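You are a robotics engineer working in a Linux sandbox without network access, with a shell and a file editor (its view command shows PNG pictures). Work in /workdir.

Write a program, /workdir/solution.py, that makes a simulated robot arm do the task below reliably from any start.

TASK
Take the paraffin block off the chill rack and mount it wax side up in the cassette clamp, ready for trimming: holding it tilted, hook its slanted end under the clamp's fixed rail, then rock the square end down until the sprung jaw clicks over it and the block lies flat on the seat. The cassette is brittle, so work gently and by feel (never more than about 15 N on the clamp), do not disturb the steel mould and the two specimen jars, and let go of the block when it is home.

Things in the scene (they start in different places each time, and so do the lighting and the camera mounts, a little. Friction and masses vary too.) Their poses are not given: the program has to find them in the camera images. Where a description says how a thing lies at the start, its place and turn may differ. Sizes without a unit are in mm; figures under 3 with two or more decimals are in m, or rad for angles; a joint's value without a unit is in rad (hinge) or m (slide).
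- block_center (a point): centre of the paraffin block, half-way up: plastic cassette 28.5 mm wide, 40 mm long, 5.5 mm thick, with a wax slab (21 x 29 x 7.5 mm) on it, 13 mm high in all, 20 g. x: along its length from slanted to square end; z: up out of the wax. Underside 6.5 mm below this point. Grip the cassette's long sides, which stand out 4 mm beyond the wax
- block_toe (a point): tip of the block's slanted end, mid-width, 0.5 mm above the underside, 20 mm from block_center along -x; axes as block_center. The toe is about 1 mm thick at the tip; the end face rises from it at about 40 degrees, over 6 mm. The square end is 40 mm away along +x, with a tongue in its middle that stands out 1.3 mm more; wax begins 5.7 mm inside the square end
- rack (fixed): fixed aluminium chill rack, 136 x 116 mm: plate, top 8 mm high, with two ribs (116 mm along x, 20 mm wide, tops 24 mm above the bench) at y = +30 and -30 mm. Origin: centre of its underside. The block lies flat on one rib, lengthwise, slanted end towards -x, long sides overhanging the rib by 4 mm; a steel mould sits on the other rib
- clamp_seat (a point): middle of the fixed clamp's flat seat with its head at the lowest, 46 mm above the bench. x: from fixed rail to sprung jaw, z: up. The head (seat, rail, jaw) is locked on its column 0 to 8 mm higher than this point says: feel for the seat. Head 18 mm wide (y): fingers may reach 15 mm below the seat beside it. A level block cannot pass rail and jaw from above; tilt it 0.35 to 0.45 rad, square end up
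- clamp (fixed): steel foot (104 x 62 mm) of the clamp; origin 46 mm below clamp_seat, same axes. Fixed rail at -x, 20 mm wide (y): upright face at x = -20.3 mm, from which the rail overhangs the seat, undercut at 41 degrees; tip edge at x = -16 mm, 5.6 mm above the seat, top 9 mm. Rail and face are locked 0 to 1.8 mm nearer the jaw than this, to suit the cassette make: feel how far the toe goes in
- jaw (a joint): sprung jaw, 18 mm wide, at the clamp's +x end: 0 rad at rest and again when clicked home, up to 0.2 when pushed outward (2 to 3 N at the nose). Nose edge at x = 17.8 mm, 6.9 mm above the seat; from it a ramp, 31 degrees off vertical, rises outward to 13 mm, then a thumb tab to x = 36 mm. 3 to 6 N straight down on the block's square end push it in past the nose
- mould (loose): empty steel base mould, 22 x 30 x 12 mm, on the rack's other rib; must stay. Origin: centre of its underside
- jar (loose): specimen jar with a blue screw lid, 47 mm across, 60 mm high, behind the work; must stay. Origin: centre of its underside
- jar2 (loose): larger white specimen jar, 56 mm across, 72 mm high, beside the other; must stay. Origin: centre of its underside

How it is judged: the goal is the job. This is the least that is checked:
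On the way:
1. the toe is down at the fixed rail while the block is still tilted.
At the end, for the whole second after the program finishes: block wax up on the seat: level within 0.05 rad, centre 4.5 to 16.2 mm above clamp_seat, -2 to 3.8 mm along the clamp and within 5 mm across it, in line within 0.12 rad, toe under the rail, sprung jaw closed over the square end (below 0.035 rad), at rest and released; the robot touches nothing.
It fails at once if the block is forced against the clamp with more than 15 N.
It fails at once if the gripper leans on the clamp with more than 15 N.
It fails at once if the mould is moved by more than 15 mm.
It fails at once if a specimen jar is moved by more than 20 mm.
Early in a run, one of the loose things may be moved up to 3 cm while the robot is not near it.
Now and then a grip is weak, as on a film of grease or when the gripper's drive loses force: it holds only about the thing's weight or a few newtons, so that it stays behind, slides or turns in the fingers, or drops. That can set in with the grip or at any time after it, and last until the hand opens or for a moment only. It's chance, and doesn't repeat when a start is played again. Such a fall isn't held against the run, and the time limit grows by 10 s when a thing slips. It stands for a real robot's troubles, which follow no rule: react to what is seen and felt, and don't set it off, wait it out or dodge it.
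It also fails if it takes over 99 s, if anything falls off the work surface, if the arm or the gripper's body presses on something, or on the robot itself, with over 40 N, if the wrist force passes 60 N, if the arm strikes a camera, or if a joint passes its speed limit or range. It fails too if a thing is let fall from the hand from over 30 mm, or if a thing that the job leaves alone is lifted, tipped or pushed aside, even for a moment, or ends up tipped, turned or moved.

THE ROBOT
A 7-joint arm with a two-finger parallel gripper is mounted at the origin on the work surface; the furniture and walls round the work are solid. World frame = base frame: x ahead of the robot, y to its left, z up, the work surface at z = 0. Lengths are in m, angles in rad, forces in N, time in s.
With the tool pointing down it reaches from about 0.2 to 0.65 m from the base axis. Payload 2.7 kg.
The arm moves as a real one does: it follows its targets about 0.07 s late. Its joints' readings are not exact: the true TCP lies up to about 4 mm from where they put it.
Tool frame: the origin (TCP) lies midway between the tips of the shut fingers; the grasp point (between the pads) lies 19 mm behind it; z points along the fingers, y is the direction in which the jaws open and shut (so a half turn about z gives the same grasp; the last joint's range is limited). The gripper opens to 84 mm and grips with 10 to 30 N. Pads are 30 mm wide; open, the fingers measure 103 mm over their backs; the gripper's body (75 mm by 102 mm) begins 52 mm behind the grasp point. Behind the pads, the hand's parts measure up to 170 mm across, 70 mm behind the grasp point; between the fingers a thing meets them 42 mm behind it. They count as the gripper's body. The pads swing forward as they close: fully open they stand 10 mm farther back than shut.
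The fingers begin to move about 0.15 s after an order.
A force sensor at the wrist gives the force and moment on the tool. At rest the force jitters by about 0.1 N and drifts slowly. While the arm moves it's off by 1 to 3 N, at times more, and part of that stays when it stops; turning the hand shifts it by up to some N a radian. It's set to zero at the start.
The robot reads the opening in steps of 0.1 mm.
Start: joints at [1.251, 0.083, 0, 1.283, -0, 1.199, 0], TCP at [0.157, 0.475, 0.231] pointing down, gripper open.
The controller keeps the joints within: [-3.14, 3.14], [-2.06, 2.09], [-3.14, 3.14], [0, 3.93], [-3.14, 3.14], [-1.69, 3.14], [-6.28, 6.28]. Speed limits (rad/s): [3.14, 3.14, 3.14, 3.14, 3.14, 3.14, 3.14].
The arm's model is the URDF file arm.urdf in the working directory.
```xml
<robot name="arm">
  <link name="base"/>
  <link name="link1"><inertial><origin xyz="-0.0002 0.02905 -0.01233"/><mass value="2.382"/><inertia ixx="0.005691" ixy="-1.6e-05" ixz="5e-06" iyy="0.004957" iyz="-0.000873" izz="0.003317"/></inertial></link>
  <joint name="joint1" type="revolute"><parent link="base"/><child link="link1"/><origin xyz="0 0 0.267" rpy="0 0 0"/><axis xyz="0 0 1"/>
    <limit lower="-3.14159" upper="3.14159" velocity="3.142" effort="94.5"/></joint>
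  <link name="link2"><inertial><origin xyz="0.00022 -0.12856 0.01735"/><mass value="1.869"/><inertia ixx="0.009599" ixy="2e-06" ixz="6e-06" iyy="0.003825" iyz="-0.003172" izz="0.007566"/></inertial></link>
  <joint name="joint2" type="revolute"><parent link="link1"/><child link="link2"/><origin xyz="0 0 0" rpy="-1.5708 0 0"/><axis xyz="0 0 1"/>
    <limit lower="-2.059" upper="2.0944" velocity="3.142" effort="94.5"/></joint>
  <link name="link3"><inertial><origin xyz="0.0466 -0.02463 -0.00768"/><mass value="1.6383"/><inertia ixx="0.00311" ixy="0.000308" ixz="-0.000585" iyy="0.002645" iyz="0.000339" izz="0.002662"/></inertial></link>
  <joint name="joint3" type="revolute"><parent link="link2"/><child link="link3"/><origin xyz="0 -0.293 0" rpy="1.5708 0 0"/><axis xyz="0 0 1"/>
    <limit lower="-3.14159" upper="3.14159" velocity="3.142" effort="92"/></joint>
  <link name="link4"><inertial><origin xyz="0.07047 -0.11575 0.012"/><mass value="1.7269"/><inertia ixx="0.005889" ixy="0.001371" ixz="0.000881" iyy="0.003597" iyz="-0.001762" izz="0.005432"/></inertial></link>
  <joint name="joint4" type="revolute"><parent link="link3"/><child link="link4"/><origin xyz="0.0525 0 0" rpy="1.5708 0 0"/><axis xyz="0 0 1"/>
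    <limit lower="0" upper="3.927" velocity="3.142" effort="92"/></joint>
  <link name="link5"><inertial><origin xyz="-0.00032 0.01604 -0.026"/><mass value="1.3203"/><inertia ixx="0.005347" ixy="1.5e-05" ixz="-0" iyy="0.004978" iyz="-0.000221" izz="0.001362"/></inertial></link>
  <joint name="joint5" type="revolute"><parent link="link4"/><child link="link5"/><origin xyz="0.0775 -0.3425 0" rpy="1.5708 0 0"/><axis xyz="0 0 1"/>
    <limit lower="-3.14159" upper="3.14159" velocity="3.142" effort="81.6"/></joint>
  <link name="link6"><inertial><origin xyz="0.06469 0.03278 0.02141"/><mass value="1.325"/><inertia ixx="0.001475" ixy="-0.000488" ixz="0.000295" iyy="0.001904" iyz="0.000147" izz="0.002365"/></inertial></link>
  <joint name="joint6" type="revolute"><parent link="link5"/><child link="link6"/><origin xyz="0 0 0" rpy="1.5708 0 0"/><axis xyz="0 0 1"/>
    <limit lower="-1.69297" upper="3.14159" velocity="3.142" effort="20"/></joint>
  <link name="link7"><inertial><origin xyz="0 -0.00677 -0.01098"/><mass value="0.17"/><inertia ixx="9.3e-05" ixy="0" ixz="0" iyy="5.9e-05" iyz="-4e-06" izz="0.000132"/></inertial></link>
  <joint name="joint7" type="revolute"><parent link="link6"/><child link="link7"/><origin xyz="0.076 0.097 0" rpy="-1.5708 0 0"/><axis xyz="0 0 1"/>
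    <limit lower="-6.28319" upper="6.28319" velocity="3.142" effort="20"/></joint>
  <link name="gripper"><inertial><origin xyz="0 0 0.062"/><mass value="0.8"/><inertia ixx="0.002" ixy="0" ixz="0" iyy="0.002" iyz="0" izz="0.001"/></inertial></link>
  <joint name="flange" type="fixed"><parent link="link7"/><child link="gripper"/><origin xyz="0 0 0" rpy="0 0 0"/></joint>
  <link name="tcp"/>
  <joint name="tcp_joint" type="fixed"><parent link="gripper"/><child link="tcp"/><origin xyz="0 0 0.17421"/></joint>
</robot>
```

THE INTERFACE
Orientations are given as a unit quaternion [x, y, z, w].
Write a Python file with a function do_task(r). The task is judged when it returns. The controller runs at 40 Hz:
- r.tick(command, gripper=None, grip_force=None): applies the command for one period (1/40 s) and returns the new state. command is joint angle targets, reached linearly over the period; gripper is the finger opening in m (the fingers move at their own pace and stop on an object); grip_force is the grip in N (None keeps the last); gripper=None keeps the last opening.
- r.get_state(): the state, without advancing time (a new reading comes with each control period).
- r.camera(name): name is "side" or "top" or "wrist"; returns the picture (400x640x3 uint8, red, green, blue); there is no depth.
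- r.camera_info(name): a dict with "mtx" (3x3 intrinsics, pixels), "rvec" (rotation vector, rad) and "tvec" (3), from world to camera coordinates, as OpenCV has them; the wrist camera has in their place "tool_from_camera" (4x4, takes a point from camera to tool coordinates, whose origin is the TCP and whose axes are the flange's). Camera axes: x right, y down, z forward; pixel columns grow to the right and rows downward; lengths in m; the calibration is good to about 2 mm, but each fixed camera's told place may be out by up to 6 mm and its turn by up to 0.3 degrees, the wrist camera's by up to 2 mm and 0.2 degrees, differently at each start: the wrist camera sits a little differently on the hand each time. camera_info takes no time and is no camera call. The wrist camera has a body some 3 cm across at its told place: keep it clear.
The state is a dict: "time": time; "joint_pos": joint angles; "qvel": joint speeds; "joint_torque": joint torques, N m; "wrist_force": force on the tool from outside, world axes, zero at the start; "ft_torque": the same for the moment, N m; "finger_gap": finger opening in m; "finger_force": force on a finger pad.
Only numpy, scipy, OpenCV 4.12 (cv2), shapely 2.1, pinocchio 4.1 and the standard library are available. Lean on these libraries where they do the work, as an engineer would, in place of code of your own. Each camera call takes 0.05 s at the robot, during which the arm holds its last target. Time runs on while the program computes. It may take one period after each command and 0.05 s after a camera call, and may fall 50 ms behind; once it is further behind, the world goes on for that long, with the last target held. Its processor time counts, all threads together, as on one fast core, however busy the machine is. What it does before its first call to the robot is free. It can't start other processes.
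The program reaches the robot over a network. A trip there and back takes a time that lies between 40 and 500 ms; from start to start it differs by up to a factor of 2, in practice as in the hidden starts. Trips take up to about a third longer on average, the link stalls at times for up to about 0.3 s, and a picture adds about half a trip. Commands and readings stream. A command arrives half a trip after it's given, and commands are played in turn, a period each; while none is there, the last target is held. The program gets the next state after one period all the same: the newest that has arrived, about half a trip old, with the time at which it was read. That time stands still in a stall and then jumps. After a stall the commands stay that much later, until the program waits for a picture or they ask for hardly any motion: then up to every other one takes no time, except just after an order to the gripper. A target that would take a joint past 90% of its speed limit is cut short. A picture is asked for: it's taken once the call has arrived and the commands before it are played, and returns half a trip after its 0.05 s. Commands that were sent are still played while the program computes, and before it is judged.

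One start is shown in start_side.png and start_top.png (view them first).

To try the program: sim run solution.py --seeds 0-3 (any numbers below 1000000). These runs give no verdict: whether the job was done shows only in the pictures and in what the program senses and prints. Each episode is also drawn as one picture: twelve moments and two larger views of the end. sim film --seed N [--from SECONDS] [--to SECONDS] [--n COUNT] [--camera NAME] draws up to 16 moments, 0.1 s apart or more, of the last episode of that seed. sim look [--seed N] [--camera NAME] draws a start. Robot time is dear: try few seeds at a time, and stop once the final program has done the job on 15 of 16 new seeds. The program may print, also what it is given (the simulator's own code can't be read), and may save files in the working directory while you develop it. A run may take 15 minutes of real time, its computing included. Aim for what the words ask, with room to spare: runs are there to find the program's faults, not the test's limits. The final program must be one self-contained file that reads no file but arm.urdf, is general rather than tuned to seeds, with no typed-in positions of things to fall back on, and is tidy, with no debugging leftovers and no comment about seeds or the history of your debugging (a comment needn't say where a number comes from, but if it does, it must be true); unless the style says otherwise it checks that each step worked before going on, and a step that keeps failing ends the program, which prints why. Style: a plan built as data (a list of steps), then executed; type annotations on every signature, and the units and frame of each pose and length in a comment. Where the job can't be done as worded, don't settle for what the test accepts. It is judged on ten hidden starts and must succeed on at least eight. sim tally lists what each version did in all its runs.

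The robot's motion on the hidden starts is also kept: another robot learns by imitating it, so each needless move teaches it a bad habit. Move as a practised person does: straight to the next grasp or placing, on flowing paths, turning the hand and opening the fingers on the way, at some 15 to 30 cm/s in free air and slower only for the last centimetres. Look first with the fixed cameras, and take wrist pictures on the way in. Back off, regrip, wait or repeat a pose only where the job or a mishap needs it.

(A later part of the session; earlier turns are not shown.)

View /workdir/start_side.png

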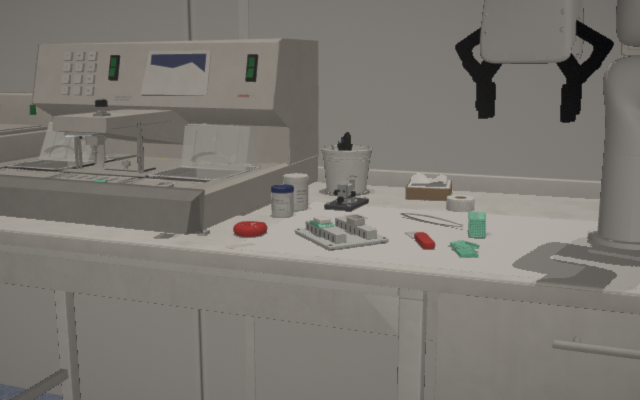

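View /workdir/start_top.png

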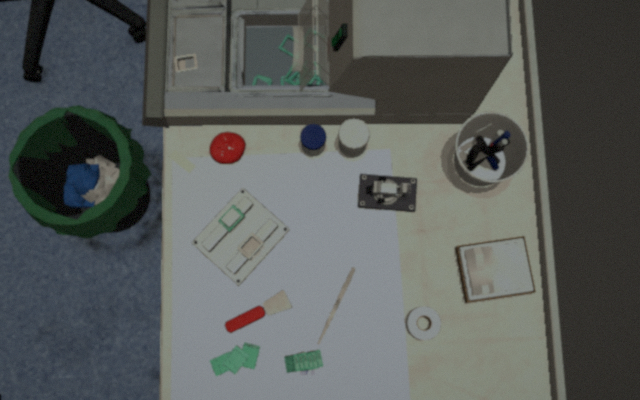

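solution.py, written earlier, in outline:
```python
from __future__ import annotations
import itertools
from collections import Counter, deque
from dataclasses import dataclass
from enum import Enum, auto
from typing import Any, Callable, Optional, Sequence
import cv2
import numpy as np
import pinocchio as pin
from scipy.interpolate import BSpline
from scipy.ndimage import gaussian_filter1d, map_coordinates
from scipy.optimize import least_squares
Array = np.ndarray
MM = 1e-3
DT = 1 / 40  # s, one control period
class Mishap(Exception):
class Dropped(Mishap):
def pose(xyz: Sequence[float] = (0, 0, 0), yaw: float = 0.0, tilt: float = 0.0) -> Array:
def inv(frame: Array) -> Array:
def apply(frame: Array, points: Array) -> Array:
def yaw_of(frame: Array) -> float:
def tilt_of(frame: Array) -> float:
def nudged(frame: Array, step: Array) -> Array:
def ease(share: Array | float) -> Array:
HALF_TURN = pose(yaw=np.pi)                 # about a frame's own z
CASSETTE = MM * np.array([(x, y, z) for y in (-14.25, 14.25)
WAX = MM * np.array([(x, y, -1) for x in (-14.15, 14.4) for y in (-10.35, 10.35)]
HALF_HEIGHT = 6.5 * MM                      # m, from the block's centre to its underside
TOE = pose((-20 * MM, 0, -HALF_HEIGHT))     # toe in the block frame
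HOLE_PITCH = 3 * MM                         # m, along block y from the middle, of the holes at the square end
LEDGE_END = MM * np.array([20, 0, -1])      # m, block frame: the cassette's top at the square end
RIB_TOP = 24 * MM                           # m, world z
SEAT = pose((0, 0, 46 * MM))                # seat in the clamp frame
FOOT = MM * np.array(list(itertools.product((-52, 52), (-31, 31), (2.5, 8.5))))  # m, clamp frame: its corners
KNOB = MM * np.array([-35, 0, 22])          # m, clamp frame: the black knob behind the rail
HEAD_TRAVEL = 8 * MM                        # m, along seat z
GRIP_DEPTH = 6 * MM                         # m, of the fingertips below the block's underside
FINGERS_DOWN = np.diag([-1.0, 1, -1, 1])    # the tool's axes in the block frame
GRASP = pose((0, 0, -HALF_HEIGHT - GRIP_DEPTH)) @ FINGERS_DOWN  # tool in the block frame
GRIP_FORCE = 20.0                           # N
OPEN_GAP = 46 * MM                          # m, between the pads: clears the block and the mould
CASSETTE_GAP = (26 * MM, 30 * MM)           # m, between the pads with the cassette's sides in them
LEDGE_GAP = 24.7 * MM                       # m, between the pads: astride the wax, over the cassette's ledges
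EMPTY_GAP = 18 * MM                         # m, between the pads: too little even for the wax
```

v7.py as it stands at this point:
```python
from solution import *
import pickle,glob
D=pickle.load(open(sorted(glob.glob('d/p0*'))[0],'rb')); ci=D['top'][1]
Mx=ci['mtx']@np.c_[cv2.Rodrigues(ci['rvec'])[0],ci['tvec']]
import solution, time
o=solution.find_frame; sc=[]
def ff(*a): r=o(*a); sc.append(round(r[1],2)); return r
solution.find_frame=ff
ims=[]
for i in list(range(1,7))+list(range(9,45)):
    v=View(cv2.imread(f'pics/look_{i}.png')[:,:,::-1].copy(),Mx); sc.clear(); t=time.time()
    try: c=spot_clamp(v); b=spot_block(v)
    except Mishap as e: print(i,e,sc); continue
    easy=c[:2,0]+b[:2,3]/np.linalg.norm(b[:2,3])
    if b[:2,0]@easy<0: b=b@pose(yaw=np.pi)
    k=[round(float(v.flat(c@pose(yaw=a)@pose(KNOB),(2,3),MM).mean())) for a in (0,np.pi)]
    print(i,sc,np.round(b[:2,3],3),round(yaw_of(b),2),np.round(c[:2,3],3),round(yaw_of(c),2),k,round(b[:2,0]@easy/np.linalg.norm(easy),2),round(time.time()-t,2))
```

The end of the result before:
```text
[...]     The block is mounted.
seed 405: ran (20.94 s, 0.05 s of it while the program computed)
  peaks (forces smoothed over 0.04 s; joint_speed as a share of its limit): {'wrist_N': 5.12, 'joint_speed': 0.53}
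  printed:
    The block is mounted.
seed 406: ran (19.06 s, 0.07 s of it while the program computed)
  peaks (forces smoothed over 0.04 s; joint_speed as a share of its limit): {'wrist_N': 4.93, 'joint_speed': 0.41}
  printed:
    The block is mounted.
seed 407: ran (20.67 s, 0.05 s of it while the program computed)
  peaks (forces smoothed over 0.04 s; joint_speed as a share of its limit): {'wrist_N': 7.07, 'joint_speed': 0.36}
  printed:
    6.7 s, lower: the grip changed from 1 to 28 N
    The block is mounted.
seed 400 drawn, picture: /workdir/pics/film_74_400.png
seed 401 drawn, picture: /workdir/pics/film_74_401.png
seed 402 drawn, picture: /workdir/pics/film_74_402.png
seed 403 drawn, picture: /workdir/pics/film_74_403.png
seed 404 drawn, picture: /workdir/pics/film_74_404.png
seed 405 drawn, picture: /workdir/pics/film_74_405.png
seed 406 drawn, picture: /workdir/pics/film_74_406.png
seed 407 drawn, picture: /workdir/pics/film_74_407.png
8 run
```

```bash
cd /workdir && sim film --seed 401 --from 6 --to 20 --n 16 --camera wrist
```

View /workdir/pics/film_74_401.png

```text
picture: /workdir/pics/part_4_401.png
```

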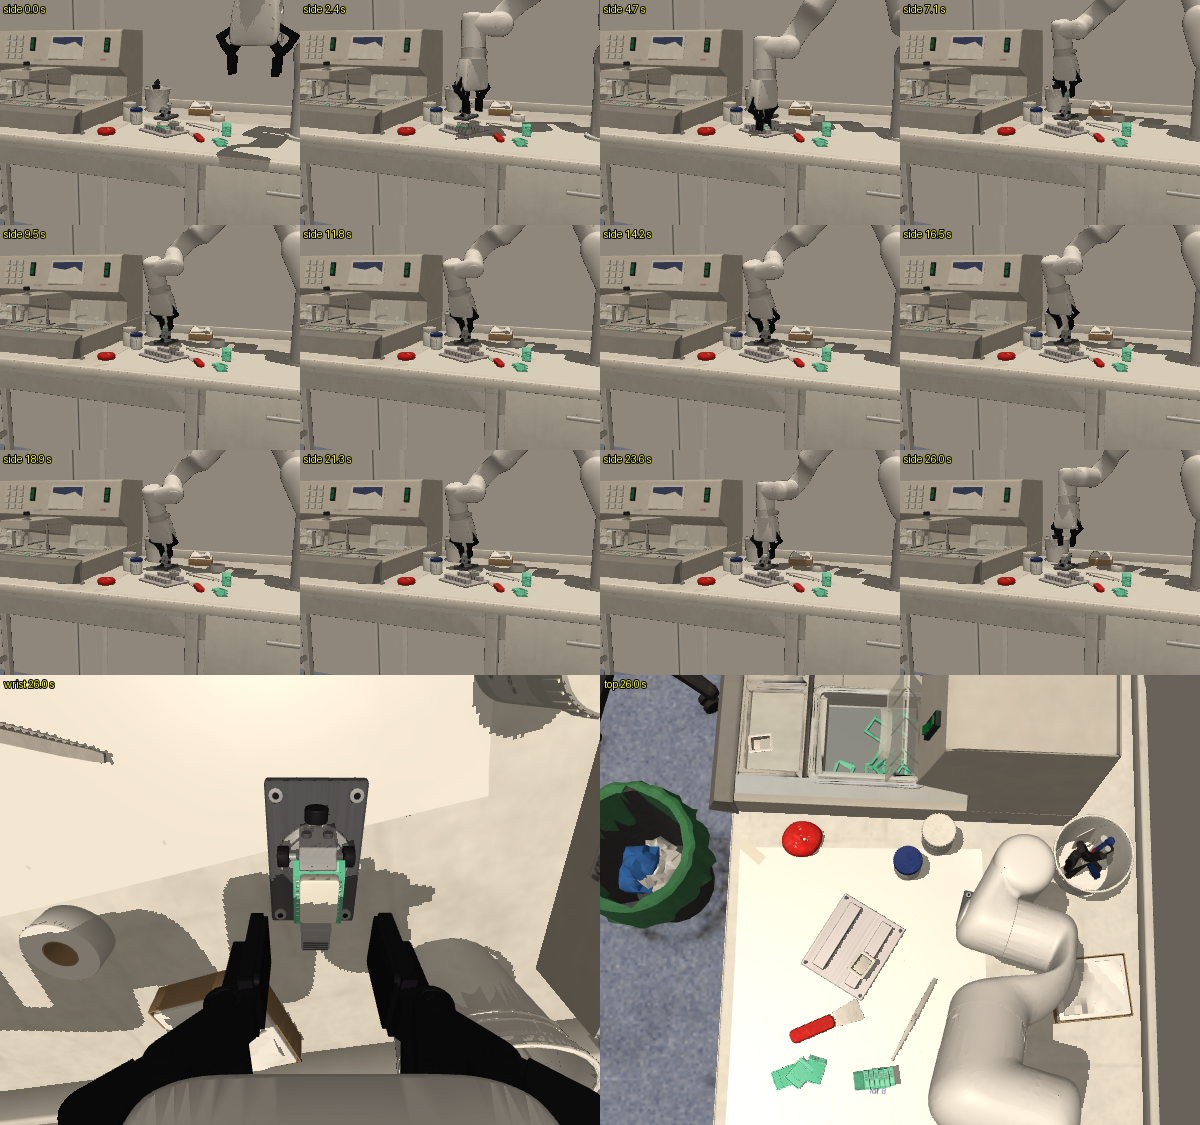

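View /workdir/pics/part_4_401.png

```bash
cd /workdir && sim run solution.py --seeds 408-415 | grep -v "drawn\|printed" | sed 's/(forces smoothed over 0.04 s; joint_speed as a share of its limit)//'
```

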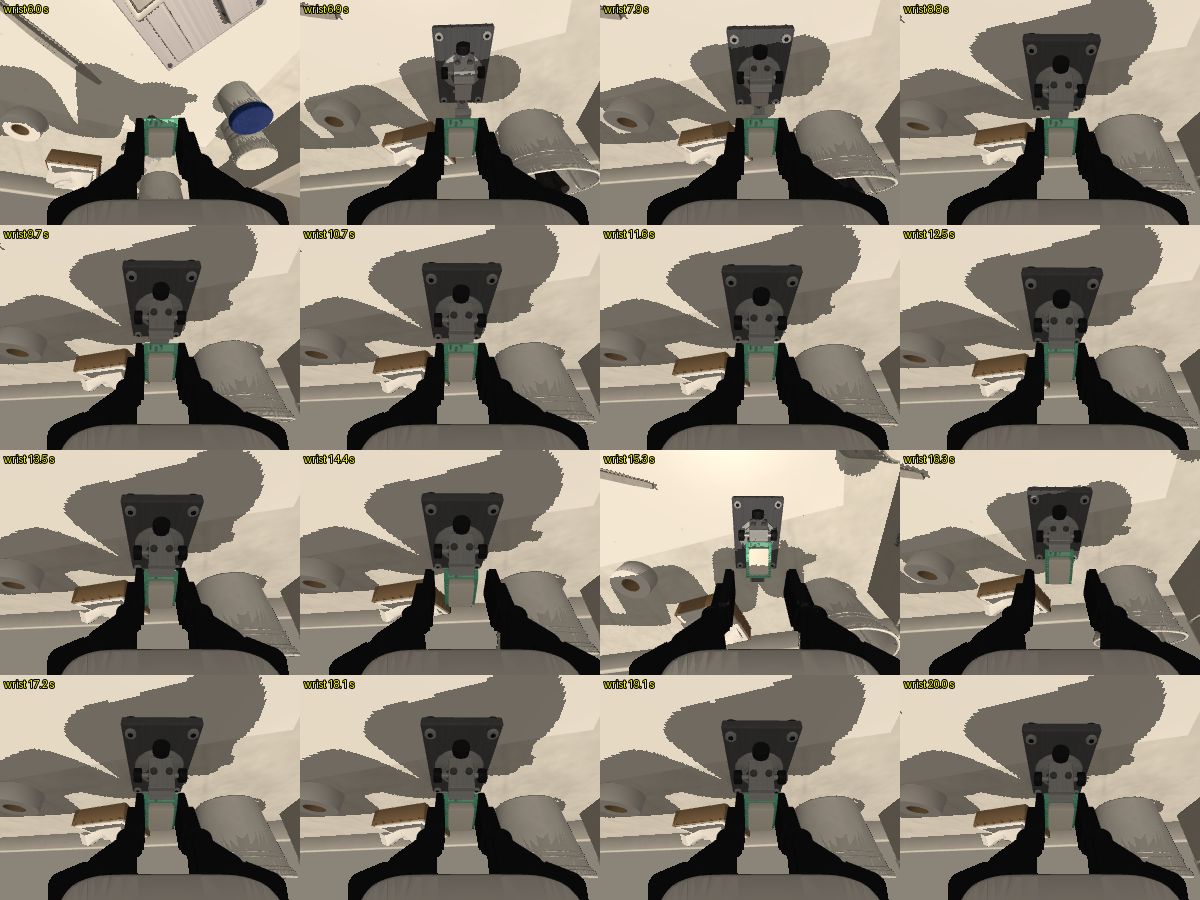

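```text
seed 408: ran (19.52 s, 0.11 s of it while the program computed)
  peaks : {'wrist_N': 5.57, 'joint_speed': 0.47}
    The block is mounted.
seed 409: ran (20.59 s, 0.11 s of it while the program computed)
  peaks : {'wrist_N': 6.28, 'joint_speed': 0.59}
    The block is mounted.
seed 410: ran (19.7 s, 0.12 s of it while the program computed)
  peaks : {'wrist_N': 6.08, 'joint_speed': 0.34}
    The block is mounted.
seed 411: ran (22.67 s, 0.07 s of it while the program computed)
  peaks : {'wrist_N': 6.28, 'joint_speed': 0.51}
    The block is mounted.
seed 412: ran (24.35 s, 0.07 s of it while the program computed)
  peaks : {'wrist_N': 7.0, 'joint_speed': 0.61}
    12.7 s, feel seat: the seat was not felt
    The block is mounted.
seed 413: ran (18.23 s, 0.1 s of it while the program computed)
  peaks : {'wrist_N': 4.57, 'joint_speed': 0.33}
    The block is mounted.
seed 414: ran (21.22 s, 0.06 s of it while the program computed)
  peaks : {'wrist_N': 5.08, 'joint_speed': 0.28}
    The block is mounted.
seed 415: ran (41.32 s, 0.06 s of it while the program computed)
  peaks : {'wrist_N': 12.87, 'joint_speed': 0.68}
    19.2 s, rock: the contact force rose to 11 N
    21.2 s, confirm: the block is not home: tilted 0.28 rad
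    27.4 s, confirm: the block is not home: tilted 0.28 rad
    33.5 s, confirm: the block is not home: tilted 0.29 rad
    39.9 s, confirm: the block is not home: tilted 0.28 rad
    Stopped: 'confirm' keeps failing: the block is not home: tilted 0.28 rad
8 run
```

```bash
cd /workdir && cp pics/film_*_415.png m1.png; sim film --seed 415 --from 6 --to 27 --n 16 --camera wrist; ls pics/*415*
```

View /workdir/m1.png

```text
picture: /workdir/pics/part_5_415.png
pics/film_82_415.png
pics/part_5_415.png
```

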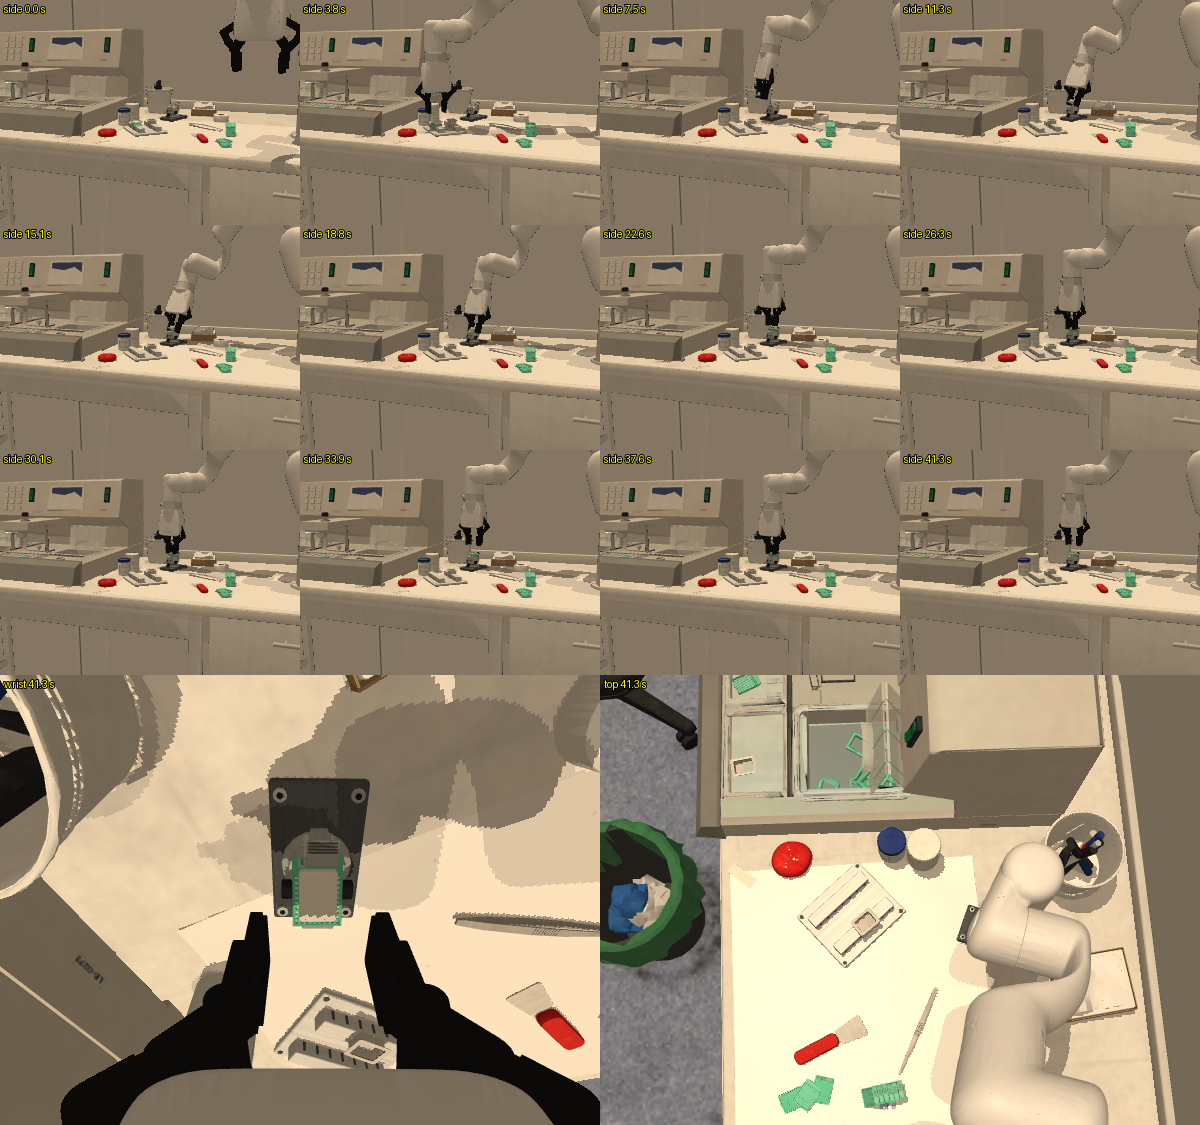

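```bash
cd /workdir && sim look --seed 415 --camera top; cat > p3.py <<'E'
import pickle
def do_task(r):
    import time
    pickle.dump(dict(top=(r.camera('top'),r.camera_info('top')),side=(r.camera('side'),r.camera_info('side'))),open('/workdir/d/top415.pkl','wb'))
E
sim run p3.py --seeds 415 | head -2; cat > v25.py <<'E'
from solution import *
import pickle,glob
def mx(ci): return ci['mtx']@np.c_[cv2.Rodrigues(np.array(ci['rvec'],float))[0],ci['tvec']]
D=pickle.load(open('d/top415.pkl','rb')); V=[View(D['top'][0],mx(D['top'][1]))]; seen=set()
for f in sorted(glob.glob('d/r_*')):
    v=pickle.load(open(f,'rb'))['views'][0]; key=v['matrix'].round(1).tobytes()
    if key not in seen: seen.add(key); V.append(View(v['image'],v['matrix']))
Mx=mx(pickle.load(open(sorted(glob.glob('d/p0*'))[0],'rb'))['top'][1]); n0=len(V)
for i in list(range(1,7))+list(range(9,45)): V.append(View(cv2.imread(f'pics/look_{i}.png')[:,:,::-1].copy(),Mx))
out=[]; T=[]
for i,v in enumerate(V):
    c=spot_clamp(v)
    if np.sin(yaw_of(c))>0: print('reversed',i); c=c@HALF_TURN
    T.append((v.image,v.matrix,c,i<n0))
    k=[round(float(v.flat(c@pose(yaw=a)@pose(KNOB),(2,3),MM).mean())) for a in (0,np.pi)]
    im=v.flat(c@pose((0,0,.03)),(110,66),.6*MM)[:,:,::-1].copy(); cv2.putText(im,f'{i} {k}',(2,12),0,.45,(0,0,255)); out.append(im)
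pickle.dump(T,open('tops.pkl','wb')); print(n0,len(V))
out=out[:64]
while len(out)%8: out.append(out[0]*0)
cv2.imwrite('m.png',np.vstack([np.hstack(out[i:i+8]) for i in range(0,len(out),8)]))
E
python3 v25.py
```

View /workdir/m.png

```text
picture: /workdir/pics/look_45.png
seed 415: ran (2.23 s)
  peaks (forces smoothed over 0.04 s; joint_speed as a share of its limit): {'wrist_N': 0.01, 'joint_speed': 0.0}
reversed 0
38 80
```

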